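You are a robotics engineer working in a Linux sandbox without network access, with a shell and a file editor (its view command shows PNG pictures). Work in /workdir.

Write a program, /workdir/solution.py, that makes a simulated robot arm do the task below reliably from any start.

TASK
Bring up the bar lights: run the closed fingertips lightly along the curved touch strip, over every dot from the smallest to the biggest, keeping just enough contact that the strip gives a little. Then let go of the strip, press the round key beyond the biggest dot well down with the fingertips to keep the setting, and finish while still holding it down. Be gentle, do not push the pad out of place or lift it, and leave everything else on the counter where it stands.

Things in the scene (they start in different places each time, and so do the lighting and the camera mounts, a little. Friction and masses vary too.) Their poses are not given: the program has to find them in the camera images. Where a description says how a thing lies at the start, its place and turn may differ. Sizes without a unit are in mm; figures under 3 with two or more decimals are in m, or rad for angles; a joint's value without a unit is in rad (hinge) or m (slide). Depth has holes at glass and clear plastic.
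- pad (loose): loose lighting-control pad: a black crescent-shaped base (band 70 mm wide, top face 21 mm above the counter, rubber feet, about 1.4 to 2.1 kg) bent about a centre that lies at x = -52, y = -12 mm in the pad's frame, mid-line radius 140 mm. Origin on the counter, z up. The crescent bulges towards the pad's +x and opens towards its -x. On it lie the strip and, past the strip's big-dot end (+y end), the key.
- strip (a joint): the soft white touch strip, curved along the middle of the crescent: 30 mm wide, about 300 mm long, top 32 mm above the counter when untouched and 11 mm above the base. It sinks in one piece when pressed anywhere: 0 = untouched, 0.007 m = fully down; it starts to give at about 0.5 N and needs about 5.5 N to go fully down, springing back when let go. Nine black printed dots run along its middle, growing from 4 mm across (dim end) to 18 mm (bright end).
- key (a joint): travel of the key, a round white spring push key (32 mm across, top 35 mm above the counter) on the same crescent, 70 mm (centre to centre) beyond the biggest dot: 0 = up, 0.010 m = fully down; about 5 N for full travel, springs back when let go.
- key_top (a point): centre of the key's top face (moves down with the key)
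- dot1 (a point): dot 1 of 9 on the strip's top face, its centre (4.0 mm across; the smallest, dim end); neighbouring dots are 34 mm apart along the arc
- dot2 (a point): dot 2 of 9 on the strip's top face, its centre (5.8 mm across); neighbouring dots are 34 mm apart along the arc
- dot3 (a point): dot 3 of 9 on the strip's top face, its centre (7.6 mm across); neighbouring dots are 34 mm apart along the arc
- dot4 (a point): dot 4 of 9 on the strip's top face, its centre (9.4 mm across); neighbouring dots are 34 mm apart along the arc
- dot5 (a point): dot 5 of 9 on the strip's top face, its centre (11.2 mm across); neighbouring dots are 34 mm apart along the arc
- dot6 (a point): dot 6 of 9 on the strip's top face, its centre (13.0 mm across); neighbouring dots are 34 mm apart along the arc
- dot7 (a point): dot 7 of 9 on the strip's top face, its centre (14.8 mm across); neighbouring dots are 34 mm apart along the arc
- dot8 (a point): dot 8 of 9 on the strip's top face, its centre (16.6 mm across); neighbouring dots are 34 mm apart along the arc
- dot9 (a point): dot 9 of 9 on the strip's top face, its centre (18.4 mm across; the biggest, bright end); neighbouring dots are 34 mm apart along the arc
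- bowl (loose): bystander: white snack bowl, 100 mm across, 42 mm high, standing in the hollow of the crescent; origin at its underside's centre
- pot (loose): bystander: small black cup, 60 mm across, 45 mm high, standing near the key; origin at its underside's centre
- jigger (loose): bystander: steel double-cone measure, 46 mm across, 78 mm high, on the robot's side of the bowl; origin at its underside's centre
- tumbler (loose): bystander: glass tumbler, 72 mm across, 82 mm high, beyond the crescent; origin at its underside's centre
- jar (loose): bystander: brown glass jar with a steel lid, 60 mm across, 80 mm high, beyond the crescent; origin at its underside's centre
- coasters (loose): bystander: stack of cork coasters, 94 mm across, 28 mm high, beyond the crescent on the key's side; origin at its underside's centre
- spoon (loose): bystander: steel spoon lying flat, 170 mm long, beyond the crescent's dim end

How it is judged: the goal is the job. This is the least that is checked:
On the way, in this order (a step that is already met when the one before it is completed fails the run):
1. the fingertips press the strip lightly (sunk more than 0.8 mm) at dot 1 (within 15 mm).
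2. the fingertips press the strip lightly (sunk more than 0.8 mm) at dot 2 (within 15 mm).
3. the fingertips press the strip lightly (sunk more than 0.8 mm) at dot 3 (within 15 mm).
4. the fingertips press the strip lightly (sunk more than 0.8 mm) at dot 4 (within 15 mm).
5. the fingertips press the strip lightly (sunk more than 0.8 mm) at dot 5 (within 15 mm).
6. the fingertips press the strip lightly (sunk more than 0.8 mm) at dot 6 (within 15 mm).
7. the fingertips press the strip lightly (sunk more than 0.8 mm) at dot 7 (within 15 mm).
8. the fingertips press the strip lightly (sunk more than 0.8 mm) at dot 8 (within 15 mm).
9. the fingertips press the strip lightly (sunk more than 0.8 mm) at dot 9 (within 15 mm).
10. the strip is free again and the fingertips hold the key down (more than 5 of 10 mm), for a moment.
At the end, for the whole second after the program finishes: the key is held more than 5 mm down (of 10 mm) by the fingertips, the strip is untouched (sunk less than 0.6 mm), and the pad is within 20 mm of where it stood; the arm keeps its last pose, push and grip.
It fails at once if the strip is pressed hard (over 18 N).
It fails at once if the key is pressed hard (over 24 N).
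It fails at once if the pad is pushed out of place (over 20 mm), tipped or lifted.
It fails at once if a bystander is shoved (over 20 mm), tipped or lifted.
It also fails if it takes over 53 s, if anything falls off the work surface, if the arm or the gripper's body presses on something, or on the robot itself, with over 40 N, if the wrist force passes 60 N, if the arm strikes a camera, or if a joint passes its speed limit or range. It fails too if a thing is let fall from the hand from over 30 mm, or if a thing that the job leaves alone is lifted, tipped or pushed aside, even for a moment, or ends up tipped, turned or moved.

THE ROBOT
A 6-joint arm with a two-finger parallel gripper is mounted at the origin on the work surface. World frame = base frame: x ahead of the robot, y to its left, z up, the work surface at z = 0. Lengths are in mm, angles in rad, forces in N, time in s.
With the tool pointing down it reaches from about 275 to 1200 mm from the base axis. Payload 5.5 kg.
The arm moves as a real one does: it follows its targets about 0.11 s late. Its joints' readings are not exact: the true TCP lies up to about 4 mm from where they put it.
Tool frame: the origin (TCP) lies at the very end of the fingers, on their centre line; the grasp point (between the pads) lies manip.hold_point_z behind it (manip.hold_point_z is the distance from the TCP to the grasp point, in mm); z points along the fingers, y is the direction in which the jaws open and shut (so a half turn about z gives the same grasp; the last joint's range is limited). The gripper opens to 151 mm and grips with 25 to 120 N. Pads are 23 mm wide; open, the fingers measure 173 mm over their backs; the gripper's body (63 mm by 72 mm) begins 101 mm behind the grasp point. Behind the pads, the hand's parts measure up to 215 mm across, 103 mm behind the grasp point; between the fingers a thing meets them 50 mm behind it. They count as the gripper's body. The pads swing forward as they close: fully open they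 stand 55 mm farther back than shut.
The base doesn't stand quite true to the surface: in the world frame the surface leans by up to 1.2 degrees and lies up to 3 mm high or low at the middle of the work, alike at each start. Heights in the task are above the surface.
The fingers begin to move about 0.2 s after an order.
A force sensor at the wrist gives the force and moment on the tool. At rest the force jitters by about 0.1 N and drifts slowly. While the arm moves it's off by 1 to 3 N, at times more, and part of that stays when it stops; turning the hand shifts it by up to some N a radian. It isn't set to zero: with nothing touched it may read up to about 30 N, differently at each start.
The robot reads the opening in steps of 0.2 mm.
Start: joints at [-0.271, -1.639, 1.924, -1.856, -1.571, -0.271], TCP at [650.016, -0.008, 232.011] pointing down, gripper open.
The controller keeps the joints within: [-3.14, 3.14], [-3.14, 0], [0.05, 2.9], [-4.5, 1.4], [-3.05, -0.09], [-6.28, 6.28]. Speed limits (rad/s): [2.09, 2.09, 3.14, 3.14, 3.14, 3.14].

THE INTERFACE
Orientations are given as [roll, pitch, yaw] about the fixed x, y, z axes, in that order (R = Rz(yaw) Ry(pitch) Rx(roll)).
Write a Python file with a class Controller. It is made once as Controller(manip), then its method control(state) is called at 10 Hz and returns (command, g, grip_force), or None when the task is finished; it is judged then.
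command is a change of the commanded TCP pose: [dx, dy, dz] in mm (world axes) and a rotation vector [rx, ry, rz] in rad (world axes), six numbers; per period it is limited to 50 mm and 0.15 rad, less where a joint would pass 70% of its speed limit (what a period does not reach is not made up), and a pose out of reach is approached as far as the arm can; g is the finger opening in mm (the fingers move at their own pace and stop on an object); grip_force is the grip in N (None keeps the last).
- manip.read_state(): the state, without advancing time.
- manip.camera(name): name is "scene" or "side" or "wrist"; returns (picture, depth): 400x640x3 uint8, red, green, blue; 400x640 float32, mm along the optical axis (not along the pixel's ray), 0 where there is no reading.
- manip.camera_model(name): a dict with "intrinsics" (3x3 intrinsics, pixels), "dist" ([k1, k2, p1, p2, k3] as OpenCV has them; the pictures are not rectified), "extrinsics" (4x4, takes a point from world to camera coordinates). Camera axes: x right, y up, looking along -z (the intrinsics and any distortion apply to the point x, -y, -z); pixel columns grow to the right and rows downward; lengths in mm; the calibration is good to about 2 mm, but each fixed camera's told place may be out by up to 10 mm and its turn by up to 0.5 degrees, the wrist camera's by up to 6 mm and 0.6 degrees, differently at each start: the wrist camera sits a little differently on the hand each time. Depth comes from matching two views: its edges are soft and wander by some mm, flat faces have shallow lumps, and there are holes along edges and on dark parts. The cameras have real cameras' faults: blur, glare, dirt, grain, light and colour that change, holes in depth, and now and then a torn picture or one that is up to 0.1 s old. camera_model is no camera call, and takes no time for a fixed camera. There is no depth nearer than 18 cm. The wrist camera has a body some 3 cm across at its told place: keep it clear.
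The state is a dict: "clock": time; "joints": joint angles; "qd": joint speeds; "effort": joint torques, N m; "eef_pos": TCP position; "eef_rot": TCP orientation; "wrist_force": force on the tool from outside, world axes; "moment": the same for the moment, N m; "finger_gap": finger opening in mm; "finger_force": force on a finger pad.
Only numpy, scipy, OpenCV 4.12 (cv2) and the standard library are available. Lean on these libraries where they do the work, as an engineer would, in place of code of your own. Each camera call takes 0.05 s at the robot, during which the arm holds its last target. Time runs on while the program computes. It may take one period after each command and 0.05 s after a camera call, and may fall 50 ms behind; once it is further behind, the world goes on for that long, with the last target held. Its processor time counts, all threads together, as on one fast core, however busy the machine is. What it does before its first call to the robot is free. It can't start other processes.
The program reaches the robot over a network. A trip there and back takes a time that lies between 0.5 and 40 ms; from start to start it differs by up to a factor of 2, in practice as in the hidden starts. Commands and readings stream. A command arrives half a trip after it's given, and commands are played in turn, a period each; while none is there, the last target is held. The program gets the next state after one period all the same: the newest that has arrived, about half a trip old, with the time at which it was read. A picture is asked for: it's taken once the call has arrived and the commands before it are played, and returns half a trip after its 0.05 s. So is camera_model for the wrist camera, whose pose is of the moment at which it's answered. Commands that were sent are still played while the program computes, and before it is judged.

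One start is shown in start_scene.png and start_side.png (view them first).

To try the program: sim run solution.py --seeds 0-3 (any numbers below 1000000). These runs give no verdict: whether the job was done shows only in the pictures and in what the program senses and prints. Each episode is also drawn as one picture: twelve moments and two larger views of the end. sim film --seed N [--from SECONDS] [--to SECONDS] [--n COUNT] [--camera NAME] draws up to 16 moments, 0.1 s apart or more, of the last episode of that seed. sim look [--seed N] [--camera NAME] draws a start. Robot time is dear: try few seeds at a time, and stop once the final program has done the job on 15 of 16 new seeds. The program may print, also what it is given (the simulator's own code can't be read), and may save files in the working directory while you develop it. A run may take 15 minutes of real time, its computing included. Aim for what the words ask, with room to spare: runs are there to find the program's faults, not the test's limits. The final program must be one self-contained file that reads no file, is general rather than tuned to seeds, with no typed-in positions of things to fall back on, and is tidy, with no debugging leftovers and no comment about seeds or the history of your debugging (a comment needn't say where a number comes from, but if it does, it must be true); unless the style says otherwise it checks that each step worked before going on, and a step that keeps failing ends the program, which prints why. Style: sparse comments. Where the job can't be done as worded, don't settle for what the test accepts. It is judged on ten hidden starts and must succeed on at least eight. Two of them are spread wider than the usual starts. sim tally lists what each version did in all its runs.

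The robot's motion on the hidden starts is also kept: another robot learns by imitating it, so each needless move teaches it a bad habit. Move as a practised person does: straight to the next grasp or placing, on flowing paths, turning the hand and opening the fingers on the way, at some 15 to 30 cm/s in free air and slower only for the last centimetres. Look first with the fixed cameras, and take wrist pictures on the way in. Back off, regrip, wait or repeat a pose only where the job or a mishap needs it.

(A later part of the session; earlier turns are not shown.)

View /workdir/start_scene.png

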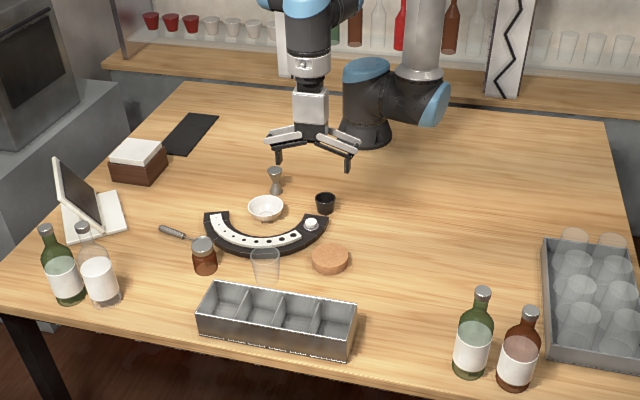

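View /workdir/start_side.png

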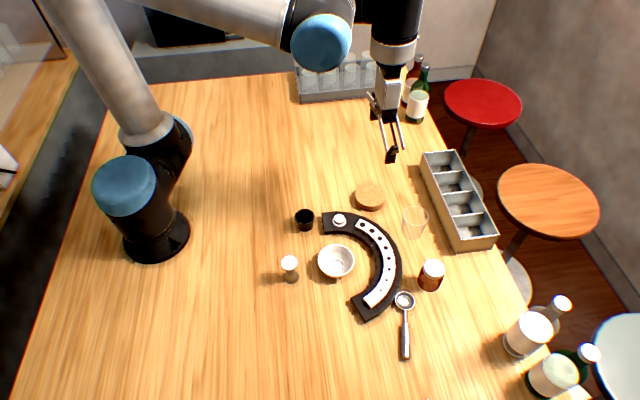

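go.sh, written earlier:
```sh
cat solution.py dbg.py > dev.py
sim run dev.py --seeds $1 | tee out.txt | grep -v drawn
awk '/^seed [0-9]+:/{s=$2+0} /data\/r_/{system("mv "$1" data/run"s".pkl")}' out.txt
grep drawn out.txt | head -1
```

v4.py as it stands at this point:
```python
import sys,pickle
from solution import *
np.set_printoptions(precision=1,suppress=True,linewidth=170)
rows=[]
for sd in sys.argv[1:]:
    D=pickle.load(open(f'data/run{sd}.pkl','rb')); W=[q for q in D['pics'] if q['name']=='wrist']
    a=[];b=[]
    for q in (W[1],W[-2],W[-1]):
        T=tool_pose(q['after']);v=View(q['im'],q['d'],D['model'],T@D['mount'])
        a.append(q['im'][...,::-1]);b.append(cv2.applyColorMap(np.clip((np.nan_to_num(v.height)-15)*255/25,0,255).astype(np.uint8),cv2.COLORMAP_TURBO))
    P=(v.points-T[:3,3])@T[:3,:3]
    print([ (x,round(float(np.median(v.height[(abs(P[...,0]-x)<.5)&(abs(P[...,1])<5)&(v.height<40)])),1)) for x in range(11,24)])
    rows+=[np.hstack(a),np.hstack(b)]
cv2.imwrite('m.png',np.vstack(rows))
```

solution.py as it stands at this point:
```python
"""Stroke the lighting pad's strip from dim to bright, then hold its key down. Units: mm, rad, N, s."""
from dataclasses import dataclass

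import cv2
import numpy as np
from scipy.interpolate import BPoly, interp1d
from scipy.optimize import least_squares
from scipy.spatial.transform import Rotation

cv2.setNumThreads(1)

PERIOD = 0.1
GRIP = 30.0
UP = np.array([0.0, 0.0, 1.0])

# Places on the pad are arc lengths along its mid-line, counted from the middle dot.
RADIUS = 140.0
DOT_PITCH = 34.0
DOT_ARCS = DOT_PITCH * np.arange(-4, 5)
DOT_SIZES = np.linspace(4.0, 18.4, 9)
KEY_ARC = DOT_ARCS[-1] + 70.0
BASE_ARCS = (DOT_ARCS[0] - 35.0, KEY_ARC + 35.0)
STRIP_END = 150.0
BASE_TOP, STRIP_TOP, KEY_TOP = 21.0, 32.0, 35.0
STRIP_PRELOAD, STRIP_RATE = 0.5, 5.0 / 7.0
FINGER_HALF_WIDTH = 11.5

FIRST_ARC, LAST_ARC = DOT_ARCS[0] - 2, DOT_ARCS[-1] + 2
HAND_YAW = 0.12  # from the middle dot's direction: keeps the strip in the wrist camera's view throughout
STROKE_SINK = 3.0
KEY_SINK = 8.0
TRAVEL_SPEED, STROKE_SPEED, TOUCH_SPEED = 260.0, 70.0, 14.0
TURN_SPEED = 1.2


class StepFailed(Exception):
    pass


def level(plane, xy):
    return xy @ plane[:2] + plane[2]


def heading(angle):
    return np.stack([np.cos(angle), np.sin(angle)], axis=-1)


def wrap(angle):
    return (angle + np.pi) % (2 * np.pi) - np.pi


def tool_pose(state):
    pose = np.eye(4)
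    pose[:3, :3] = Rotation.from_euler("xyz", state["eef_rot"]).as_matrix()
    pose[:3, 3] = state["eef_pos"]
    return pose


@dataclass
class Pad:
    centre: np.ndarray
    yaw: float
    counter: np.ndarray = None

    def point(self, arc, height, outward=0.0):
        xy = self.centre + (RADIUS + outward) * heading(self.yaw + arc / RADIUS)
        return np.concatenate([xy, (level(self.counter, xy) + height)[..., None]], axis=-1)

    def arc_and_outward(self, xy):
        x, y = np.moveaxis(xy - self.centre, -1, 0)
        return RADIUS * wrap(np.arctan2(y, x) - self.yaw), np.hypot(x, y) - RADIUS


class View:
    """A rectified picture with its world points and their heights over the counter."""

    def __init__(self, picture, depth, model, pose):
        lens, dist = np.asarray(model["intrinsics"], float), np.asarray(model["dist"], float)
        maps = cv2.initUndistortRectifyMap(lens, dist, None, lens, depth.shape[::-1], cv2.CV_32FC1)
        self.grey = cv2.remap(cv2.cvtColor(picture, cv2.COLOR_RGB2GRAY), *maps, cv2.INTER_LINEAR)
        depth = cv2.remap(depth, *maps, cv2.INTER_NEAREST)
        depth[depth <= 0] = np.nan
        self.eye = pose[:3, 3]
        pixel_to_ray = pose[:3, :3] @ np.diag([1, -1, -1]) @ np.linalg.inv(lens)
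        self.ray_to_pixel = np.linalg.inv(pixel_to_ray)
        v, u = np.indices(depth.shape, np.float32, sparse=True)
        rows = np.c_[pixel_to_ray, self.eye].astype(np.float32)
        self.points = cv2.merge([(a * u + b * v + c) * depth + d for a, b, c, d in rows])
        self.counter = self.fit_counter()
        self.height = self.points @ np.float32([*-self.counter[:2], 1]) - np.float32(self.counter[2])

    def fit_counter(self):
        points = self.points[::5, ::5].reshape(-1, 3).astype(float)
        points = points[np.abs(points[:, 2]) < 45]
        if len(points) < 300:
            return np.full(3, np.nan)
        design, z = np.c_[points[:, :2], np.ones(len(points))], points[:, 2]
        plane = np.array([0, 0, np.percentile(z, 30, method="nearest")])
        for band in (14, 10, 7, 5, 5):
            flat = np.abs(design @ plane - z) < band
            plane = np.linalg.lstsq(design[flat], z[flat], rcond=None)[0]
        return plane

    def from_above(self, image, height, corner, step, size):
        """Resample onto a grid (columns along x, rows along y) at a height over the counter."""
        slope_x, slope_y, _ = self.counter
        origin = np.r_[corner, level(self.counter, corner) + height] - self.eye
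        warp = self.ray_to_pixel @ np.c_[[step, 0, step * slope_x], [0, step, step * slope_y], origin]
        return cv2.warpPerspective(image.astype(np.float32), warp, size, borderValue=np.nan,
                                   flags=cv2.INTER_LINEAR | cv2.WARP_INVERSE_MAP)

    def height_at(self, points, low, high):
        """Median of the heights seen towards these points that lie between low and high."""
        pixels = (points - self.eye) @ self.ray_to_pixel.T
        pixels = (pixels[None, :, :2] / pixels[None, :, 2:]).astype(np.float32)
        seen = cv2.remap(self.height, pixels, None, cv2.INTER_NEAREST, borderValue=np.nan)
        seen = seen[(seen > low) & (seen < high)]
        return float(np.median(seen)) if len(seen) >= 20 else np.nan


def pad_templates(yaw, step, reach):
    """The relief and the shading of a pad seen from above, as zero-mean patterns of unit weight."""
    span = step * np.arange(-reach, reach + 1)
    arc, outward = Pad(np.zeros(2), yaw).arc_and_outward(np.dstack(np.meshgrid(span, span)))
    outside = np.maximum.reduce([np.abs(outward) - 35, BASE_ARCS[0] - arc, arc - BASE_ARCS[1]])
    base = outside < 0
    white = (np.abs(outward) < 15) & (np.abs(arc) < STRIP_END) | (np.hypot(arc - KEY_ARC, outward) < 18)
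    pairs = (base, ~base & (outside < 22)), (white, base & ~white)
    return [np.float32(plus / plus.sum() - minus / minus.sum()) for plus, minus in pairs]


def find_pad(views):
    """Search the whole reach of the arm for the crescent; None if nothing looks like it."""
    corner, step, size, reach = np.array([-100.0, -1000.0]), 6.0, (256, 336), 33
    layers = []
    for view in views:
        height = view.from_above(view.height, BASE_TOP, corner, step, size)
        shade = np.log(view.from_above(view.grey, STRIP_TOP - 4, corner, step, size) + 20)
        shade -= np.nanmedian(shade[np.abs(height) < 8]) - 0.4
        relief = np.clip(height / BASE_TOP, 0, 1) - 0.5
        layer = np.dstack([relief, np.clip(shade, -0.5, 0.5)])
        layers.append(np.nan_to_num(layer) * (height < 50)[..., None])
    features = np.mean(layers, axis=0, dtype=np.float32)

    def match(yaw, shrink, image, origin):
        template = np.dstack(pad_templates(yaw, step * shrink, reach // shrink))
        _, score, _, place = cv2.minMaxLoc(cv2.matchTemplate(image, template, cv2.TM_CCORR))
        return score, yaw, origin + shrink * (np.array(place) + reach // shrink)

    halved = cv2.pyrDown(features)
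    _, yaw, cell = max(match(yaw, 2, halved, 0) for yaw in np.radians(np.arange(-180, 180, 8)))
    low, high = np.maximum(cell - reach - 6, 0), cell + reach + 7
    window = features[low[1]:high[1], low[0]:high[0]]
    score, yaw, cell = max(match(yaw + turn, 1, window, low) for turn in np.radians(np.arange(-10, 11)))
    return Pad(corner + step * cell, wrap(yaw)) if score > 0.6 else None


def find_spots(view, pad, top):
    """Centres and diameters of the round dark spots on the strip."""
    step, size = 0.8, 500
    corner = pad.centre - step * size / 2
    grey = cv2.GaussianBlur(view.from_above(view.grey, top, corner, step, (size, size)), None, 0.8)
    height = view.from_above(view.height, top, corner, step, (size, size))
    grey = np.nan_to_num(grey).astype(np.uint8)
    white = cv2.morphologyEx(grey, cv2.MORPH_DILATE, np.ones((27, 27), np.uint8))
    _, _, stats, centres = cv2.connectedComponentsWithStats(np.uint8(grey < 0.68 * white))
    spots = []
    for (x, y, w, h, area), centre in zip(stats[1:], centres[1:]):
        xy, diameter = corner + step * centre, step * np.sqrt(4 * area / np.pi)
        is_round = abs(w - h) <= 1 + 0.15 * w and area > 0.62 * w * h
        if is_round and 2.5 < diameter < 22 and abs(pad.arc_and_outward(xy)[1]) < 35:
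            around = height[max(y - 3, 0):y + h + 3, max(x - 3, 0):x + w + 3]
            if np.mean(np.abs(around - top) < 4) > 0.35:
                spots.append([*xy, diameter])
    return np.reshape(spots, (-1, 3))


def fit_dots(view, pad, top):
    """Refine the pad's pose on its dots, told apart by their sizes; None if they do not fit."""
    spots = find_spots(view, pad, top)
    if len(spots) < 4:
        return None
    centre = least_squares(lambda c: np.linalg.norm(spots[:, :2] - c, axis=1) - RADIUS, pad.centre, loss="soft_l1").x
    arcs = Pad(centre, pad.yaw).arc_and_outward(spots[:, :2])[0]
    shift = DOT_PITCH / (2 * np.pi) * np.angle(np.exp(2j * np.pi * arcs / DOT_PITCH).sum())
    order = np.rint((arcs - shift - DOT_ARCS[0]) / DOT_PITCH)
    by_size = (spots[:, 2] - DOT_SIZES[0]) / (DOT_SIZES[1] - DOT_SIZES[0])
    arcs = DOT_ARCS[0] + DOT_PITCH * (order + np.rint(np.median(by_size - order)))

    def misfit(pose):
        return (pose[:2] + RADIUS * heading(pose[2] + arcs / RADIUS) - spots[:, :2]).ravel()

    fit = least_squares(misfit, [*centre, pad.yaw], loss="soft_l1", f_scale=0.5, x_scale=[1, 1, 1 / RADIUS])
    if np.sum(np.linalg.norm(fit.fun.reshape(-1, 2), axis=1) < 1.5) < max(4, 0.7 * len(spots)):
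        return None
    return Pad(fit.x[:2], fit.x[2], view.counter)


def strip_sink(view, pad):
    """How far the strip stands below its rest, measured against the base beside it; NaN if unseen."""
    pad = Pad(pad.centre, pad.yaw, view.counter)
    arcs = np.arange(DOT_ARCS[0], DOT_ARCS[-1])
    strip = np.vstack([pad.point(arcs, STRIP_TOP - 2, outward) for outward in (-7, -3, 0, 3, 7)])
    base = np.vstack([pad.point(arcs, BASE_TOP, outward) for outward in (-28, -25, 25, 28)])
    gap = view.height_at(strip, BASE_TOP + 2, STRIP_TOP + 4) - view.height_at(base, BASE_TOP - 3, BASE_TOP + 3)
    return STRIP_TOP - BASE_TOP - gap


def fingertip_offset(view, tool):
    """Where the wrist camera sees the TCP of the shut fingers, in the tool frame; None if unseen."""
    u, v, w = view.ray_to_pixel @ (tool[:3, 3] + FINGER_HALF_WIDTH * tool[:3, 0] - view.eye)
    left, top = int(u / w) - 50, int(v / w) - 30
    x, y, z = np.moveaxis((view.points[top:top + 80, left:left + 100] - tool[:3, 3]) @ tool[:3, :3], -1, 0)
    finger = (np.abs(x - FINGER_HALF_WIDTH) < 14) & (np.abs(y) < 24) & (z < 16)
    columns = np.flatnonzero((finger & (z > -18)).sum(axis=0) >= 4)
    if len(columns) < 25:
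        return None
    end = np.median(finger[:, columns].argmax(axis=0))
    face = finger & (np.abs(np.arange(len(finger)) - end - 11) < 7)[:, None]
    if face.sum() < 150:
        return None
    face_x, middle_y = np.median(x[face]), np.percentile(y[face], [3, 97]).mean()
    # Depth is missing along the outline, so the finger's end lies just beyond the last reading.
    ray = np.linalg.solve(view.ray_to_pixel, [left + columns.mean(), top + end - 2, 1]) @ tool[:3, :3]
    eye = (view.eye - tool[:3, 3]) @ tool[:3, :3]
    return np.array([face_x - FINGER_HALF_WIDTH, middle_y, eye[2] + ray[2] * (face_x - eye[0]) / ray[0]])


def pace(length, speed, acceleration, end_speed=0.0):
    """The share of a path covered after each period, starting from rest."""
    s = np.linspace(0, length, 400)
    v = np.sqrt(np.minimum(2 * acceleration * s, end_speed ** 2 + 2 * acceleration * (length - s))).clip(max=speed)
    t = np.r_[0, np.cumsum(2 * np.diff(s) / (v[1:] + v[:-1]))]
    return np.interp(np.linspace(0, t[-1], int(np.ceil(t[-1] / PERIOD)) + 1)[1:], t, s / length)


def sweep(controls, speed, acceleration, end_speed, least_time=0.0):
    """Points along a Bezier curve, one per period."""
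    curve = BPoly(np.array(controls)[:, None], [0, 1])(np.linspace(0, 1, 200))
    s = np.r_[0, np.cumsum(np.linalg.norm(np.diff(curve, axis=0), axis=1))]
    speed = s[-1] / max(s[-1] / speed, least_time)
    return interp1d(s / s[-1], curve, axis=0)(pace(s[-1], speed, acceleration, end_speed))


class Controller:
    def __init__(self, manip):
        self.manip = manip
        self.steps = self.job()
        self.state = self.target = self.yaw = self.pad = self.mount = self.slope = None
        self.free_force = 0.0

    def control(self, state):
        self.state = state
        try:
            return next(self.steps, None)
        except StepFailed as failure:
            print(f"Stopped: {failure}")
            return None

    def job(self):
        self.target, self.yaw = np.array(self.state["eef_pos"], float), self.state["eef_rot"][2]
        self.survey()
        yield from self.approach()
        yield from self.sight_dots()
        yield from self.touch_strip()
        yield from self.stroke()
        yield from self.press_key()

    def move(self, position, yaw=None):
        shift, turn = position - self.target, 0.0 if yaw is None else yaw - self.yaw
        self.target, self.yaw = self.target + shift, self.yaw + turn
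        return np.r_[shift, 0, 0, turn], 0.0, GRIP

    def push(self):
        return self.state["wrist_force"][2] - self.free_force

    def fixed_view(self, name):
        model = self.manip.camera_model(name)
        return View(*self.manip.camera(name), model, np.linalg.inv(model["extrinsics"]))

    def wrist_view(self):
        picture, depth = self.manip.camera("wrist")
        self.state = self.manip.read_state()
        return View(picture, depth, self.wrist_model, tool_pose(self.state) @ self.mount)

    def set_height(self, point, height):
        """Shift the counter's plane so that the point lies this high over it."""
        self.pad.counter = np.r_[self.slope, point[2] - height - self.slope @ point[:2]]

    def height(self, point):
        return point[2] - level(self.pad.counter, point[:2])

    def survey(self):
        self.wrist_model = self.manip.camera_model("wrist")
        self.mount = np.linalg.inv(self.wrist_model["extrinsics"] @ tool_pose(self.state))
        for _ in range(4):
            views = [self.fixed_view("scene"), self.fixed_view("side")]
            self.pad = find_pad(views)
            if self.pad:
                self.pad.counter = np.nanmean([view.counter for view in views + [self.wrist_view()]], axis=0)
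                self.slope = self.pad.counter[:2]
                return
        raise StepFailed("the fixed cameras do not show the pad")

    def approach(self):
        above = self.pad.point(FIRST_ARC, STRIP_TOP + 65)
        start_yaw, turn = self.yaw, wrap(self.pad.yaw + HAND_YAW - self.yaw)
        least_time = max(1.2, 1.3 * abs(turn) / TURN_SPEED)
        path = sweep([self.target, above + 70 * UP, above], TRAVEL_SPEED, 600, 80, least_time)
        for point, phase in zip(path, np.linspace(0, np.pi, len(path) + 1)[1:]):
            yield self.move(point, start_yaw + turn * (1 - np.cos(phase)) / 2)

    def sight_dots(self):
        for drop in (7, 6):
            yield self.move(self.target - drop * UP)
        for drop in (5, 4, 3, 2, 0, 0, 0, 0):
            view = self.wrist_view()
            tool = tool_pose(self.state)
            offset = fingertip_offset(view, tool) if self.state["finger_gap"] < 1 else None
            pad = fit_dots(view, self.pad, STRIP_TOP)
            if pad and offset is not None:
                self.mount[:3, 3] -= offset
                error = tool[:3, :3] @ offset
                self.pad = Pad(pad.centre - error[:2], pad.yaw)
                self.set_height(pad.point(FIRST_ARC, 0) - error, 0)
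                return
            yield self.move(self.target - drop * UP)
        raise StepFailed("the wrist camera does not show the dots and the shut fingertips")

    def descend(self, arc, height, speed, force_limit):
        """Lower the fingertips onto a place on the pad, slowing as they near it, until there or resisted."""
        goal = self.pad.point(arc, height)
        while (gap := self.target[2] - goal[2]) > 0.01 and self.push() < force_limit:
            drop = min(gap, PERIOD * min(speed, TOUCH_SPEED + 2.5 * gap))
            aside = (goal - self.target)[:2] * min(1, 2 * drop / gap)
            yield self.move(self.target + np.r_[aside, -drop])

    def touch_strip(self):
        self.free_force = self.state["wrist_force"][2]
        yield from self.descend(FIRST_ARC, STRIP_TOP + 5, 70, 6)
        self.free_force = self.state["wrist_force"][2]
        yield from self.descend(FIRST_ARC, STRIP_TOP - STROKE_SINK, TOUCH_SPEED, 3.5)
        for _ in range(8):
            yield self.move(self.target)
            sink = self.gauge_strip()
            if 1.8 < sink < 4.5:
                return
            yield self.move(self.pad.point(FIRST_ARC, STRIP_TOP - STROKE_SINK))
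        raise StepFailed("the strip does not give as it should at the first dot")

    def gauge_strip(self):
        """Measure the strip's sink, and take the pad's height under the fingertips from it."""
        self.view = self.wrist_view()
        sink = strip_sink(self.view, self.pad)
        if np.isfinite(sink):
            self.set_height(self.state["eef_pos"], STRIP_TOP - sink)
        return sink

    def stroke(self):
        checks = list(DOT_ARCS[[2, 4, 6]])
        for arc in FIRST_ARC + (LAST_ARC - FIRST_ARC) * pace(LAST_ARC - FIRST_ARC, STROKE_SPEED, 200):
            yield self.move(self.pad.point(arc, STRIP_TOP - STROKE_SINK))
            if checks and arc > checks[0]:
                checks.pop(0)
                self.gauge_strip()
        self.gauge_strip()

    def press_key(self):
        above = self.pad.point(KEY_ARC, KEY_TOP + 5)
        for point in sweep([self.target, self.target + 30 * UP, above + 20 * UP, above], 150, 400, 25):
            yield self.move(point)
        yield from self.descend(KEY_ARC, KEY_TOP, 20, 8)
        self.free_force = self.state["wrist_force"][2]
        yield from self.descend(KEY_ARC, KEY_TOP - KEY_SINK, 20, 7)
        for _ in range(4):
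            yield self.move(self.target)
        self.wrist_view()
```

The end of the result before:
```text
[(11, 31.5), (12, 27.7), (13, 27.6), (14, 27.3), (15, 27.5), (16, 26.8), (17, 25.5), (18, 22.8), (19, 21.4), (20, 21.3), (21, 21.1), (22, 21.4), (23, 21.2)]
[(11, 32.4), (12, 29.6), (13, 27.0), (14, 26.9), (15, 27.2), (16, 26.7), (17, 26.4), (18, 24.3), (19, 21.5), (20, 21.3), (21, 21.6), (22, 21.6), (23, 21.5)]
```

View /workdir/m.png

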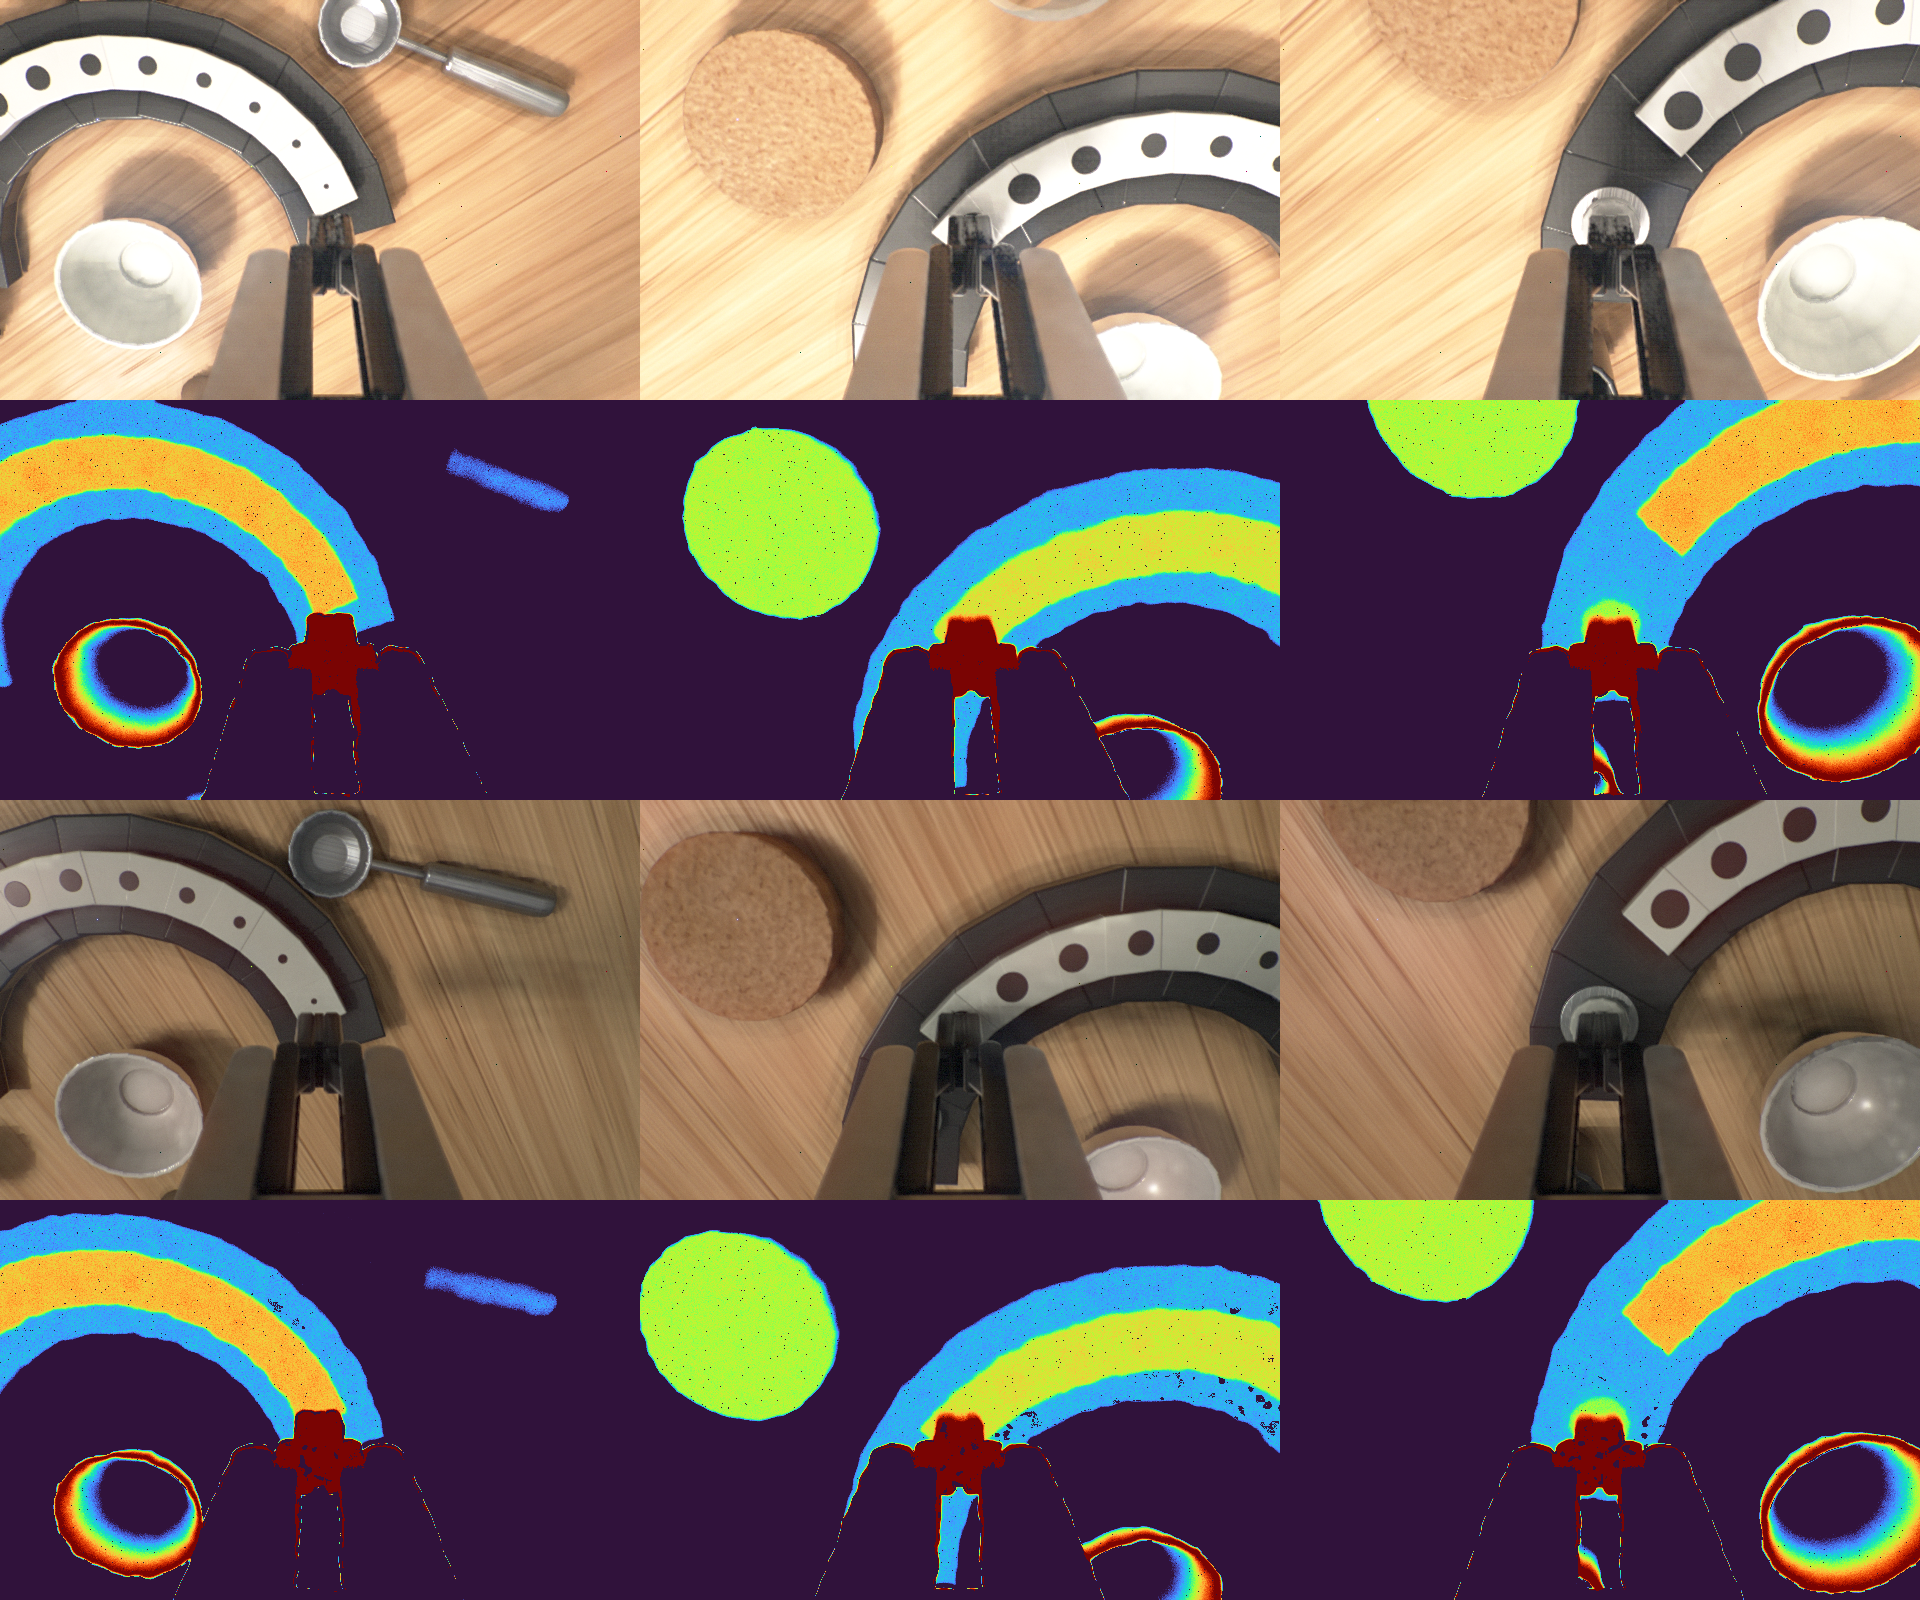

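```bash
cd /workdir; python3 - <<'E'
s=open('solution.py').read()
def rep(a,b):
    global s
    assert s.count(a)==1,a
    s=s.replace(a,b)
rep("STRIP_PRELOAD, STRIP_RATE = 0.5, 5.0 / 7.0\n","")
rep("PERIOD = 0.1\n","PERIOD = 0.1\nCAMERA_TIME = 0.05\n")
rep("STROKE_SINK = 3.0\n","STROKE_SINK, LEAST_SINK = 3.0, 1.0\n")
rep('''on its dots, told apart by their sizes; None''','''on its dots, numbered by place and by size; None''')
rep('''    arcs = Pad(centre, pad.yaw).arc_and_outward(spots[:, :2])[0]
    shift = DOT_PITCH / (2 * np.pi) * np.angle(np.exp(2j * np.pi * arcs / DOT_PITCH).sum())
    order = np.rint((arcs - shift - DOT_ARCS[0]) / DOT_PITCH)
    by_size = (spots[:, 2] - DOT_SIZES[0]) / (DOT_SIZES[1] - DOT_SIZES[0])
    arcs = DOT_ARCS[0] + DOT_PITCH * (order + np.rint(np.median(by_size - order)))
''','''    by_place = (Pad(centre, pad.yaw).arc_and_outward(spots[:, :2])[0] - DOT_ARCS[0]) / DOT_PITCH
    by_size = (spots[:, 2] - DOT_SIZES[0]) / (DOT_SIZES[1] - DOT_SIZES[0])
    order = np.rint(by_place - np.angle(np.exp(2j * np.pi * by_place).sum()) / (2 * np.pi))
    order += np.rint(np.median((by_place + by_size) / 2 - order))
    arcs = DOT_ARCS[0] + DOT_PITCH * order
''')
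rep('''def fingertip_offset(''','''def key_sink(view, pad, hand_yaw):
    """How far the key is down, measured on its rim in front of the fingertips; NaN if unseen."""
    centre = Pad(pad.centre, pad.yaw, view.counter).point(KEY_ARC, KEY_TOP - KEY_SINK)
    ahead = np.pad(heading(hand_yaw + np.linspace(-0.3, 0.3, 20)), [(0, 0), (0, 1)])
    rim = np.vstack([centre + radius * ahead for radius in (13.5, 14, 14.5, 15)])
    return KEY_TOP - view.height_at(rim, BASE_TOP + 3, KEY_TOP + 2)


def fingertip_offset(''')
rep("# Depth is missing along the outline, so the finger's end lies just beyond the last reading.","# Depth edges are soft: the fingers end a little beyond the last reading on them.")
rep("top + end - 2,","top + end - 3,")
rep("self.free_force = 0.0","self.free_force = np.zeros(3)")
rep('''        yield from self.touch_strip()
        yield from self.stroke()
        yield from self.press_key()
''','''        for attempt in range(3):
            if attempt:
                yield from self.hop(FIRST_ARC, STRIP_TOP + 20, 90)
            yield from self.touch_strip()
            if (yield from self.stroke()):
                break
        else:
            raise StepFailed("the fingertips cannot keep a light contact along the strip")
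        yield from self.press_key()
''')
rep('''    def push(self):
        return self.state["wrist_force"][2] - self.free_force
''','''    def force(self):
        return self.state["wrist_force"] - self.free_force
''')
rep('''        self.state = self.manip.read_state()
        return View(picture, depth, self.wrist_model, tool_pose(self.state) @ self.mount)
''','''        before, self.state = self.state, self.manip.read_state()
        tool = tool_pose(self.state)
        share = CAMERA_TIME / max(self.state["clock"] - before["clock"], CAMERA_TIME)
        tool[:3, 3] += share * (before["eef_pos"] - self.state["eef_pos"])
        return View(picture, depth, self.wrist_model, tool @ self.mount), tool
''')
rep('''    def wrist_view(self):
''','''    def wrist_view(self):
        """A wrist view, and the tool's pose at the moment it was taken."""
''')
rep('''    def height(self, point):
        return point[2] - level(self.pad.counter, point[:2])

''','')
rep('''                self.pad.counter = np.nanmean([view.counter for view in views + [self.wrist_view()]], axis=0)
''','''                views.append(self.wrist_view()[0])
                self.pad.counter = np.nanmean([view.counter for view in views], axis=0)
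''')
rep("STRIP_TOP + 65","STRIP_TOP + 60")
s=s[:s.index("    def sight_dots")]+'''    def sight_dots(self):
        """On the way down, locate the dots relative to the fingertips in one picture."""
        for drop in (8, 7):
            yield self.move(self.target - drop * UP)
        for drop in (4, 2, 0, 0, 0, 0, 0, 0):
            view, tool = self.wrist_view()
            offset = fingertip_offset(view, tool) if self.state["finger_gap"] < 1 else None
            pad = fit_dots(view, self.pad, STRIP_TOP)
            if pad and offset is not None:
                self.mount[:3, 3] -= offset
                error = tool[:3, :3] @ offset
                self.pad = Pad(pad.centre - error[:2], pad.yaw)
                self.set_height(pad.point(FIRST_ARC, 0) - error, 0)
                self.free_force = self.state["wrist_force"]
                return
            yield self.move(self.target - drop * UP)
        raise StepFailed("the wrist camera does not show the dots and the shut fingertips")

    def hop(self, arc, height, lift):
        above = self.pad.point(arc, height)
        for point in sweep([self.target, self.target + lift * UP, above + 0.7 * lift * UP, above], 180, 500, 35):
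            yield self.move(point)
        self.free_force = self.state["wrist_force"]

    def descend(self, arc, height, force_limit, until_gap=0.01):
        """Lower the fingertips towards a place on the pad, slowing as they near it, unless resisted."""
        goal = self.pad.point(arc, height)
        while (gap := self.target[2] - goal[2]) > until_gap and self.force()[2] < force_limit:
            drop = min(gap, PERIOD * min(90, TOUCH_SPEED + 2.5 * gap))
            aside = (goal - self.target)[:2] * min(1, 2 * drop / gap)
            yield self.move(self.target + np.r_[aside, -drop])

    def gauge_strip(self):
        """Measure the strip's sink, and take the pad's height under the fingertips from it."""
        for _ in range(3):
            view, tool = self.wrist_view()
            sink = strip_sink(view, self.pad)
            if np.isfinite(sink):
                self.set_height(tool[:3, 3], STRIP_TOP - sink)
                return sink, view
        raise StepFailed("the wrist camera has lost the strip")

    def touch_strip(self):
        yield from self.descend(FIRST_ARC, STRIP_TOP - STROKE_SINK, 7, until_gap=14)
        # A late picture taken while descending shows the counter too low, so keep the higher reading.
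        ground = self.pad.point(FIRST_ARC, 0)
        ground[2] = np.fmax(ground[2], level(self.wrist_view()[0].counter, ground[:2]))
        self.set_height(ground, 0)
        self.free_force = self.state["wrist_force"]
        for force_limit in (3, 7, 7, 7):
            yield from self.descend(FIRST_ARC, STRIP_TOP - STROKE_SINK, force_limit)
            yield self.move(self.target)
            if self.gauge_strip()[0] > LEAST_SINK:
                return
        raise StepFailed("the strip does not give at the first dot")

    def stroke(self):
        """Slide over all the dots; False if the contact was lost or the fingertips caught."""
        checks = list(DOT_ARCS[[2, 4, 6]])
        for arc in FIRST_ARC + (LAST_ARC - FIRST_ARC) * pace(LAST_ARC - FIRST_ARC, STROKE_SPEED, 200):
            yield self.move(self.pad.point(arc, STRIP_TOP - STROKE_SINK))
            if np.linalg.norm(self.force()) > 13:
                return False
            if (checks and arc > checks[0]) or self.force()[2] > 7:
                checks = [check for check in checks if check >= arc]
                if self.gauge_strip()[0] < LEAST_SINK:
                    return False
        sink, view = self.gauge_strip()
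        seen = fit_dots(view, self.pad, STRIP_TOP - sink)
        if seen and np.linalg.norm(seen.point(KEY_ARC, 0)[:2] - self.pad.point(KEY_ARC, 0)[:2]) < 8:
            self.pad = Pad(seen.centre, seen.yaw, self.pad.counter)
        return sink > LEAST_SINK

    def press_key(self):
        yield from self.hop(KEY_ARC, KEY_TOP + 3, 30)
        for depth in (KEY_SINK, KEY_SINK + 0.7, KEY_SINK + 1.4):
            yield from self.descend(KEY_ARC, KEY_TOP - depth, 9)
            for _ in range(2):
                yield self.move(self.target)
            view, _ = self.wrist_view()
            sink = key_sink(view, self.pad, self.yaw)
            is_down = sink > 6.5 if np.isfinite(sink) else self.force()[2] > 3
            if is_down and strip_sink(view, self.pad) < 0.6:
                print("Done: the strip is stroked and free, and the key is held down")
                return
        raise StepFailed("the key is not well down with the strip free")
'''
open('solution.py','w').write(s)
E
cat > an2.py <<'E'
import sys,pickle
from solution import *
np.set_printoptions(precision=1,suppress=True,linewidth=220,floatmode='fixed')
for sd in sys.argv[1:]:
    D=pickle.load(open(f'data/run{sd}.pkl','rb')); L=D['log']
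    p0=Pad(*L[0]['pad']);pad=Pad(*[l for l in L if l['ph']=='touch'][0]['pad']);pe=Pad(*L[-1]['pad'])
    S={};seen=[];bias=[]
    for q in D['pics']:
        if q['name']!='wrist' or q['phase']=='survey': continue
        T=tool_pose(q['after']);dt=q['after']['clock']-q['before']['clock'];T[:3,3]+=.05/dt*(q['before']['eef_pos']-q['after']['eef_pos'])
        v=View(q['im'],q['d'],D['model'],T@D['mount']);x=T[:3,3]
        k=strip_sink(v,pad);S.setdefault(q['phase'],[]).append(k)
        if q['phase']=='sight': ns=len(find_spots(v,p0,32))
        if k>.8:
            f=fit_dots(v,pad,32-k);seen.append(f.arc_and_outward(x[:2]) if f else (np.nan,np.nan));bias.append(k-(32-x[2]+level(v.counter,x[:2])))
    seen=np.array(seen)
    F=np.array([l['st']['wrist_force']-l['free'] for l in L if l['ph']=='stroke'])
    print(f"{sd}: c {pad.centre} yaw {np.degrees(pad.yaw):.0f} coarse err {np.linalg.norm(p0.centre-pad.centre):.0f}/{np.degrees(p0.yaw-pad.yaw):.1f} dt {dt:.2f} sight {len(S['sight'])}x{ns} touch {np.array(S['touch'][1:])} stroke {np.array(S['stroke'])} bias {bias[0]:.1f} ends {seen[[0,-1],0]} out {np.nanmax(abs(seen[:,1])):.1f} Fz {F[:,2].min():.1f}..{F[:,2].max():.1f} |F| {np.linalg.norm(F,axis=1).max():.1f} key {key_sink(v,pe,q['after']['eef_rot'][2]):.1f} {(L[-1]['st']['wrist_force']-L[-1]['free'])[2]:.1f}N strip {np.array(S['key'])}")
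E
bash go.sh 2-7; python3 an2.py 2 3 4 5 6 7
```

```text
seed 2: ran (11.0 s, 0.12 s of it while the program computed)
  peaks (forces smoothed over 0.04 s; joint_speed as a share of its limit): {'wrist_N': 4.52, 'joint_speed': 0.26}
  printed:
    Done: the strip is stroked and free, and the key is held down
    data/r_245047.pkl
seed 3: ran (10.52 s, 0.12 s of it while the program computed)
  peaks (forces smoothed over 0.04 s; joint_speed as a share of its limit): {'wrist_N': 4.46, 'joint_speed': 0.18}
  printed:
    Done: the strip is stroked and free, and the key is held down
    data/r_951360.pkl
seed 4: ran (10.62 s, 0.11 s of it while the program computed)
  peaks (forces smoothed over 0.04 s; joint_speed as a share of its limit): {'wrist_N': 4.41, 'joint_speed': 0.19}
  printed:
    Done: the strip is stroked and free, and the key is held down
    data/r_701911.pkl
seed 5: ran (10.53 s, 0.12 s of it while the program computed)
  peaks (forces smoothed over 0.04 s; joint_speed as a share of its limit): {'wrist_N': 4.46, 'joint_speed': 0.16}
  printed:
    Done: the strip is stroked and free, and the key is held down
    data/r_145845.pkl
seed 6: ran (10.64 s, 0.11 s of it while the program computed)
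  peaks (forces smoothed over 0.04 s; joint_speed as a share of its limit): {'wrist_N': 4.44, 'joint_speed': 0.2}
  printed:
    Done: the strip is stroked and free, and the key is held down
    data/r_87034.pkl
seed 7: ran (10.52 s, 0.11 s of it while the program computed)
  peaks (forces smoothed over 0.04 s; joint_speed as a share of its limit): {'wrist_N': 4.49, 'joint_speed': 0.17}
  printed:
    Done: the strip is stroked and free, and the key is held down
    data/r_436463.pkl
6 run
seed 2 drawn, picture: /workdir/pics/film_14_2.png
2: c [ 428.9 -112.1] yaw -64 coarse err 13/1.9 dt 0.07 sight 1x7 touch [1.6] stroke [2.9 2.8 2.7 2.5] bias -1.0 ends [-138.1  136.1] out 0.8 Fz 2.2..3.7 |F| 5.0 key 8.2 4.5N strip [0.1]
3: c [410.3 -61.2] yaw 1 coarse err 7/0.2 dt 0.06 sight 1x7 touch [3.2] stroke [2.9 2.9 2.9 2.7] bias 0.3 ends [-138.2  137.8] out 0.8 Fz 2.5..3.8 |F| 4.5 key 8.2 4.4N strip [-0.2]
4: c [496.0 -34.5] yaw -44 coarse err 2/0.8 dt 0.07 sight 1x7 touch [2.3] stroke [3.2 3.1 2.8 2.6] bias -0.5 ends [-138.3  138.7] out 1.1 Fz 2.4..4.3 |F| 5.4 key 7.8 4.4N strip [-0.3]
5: c [397.8  98.6] yaw -21 coarse err 7/0.2 dt 0.06 sight 1x7 touch [2.9] stroke [2.9 3.0 3.0 2.5] bias 0.5 ends [-138.2  136.3] out 0.8 Fz 2.3..3.8 |F| 5.5 key 8.2 4.8N strip [-0.2]
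6: c [414.0 -66.5] yaw -10 coarse err 8/0.1 dt 0.07 sight 1x7 touch [1.2] stroke [2.7 2.7 2.6 2.8] bias -1.3 ends [-138.4  137.9] out 1.5 Fz 2.3..4.3 |F| 5.1 key 8.3 3.6N strip [-0.2]
7: c [476.1  31.6] yaw -51 coarse err 9/0.2 dt 0.07 sight 1x7 touch [2.4] stroke [3.2 3.3 3.0 2.9] bias -0.2 ends [-138.7  138.7] out 1.8 Fz 2.7..4.1 |F| 5.5 key 8.0 3.9N strip [-0.2]
```

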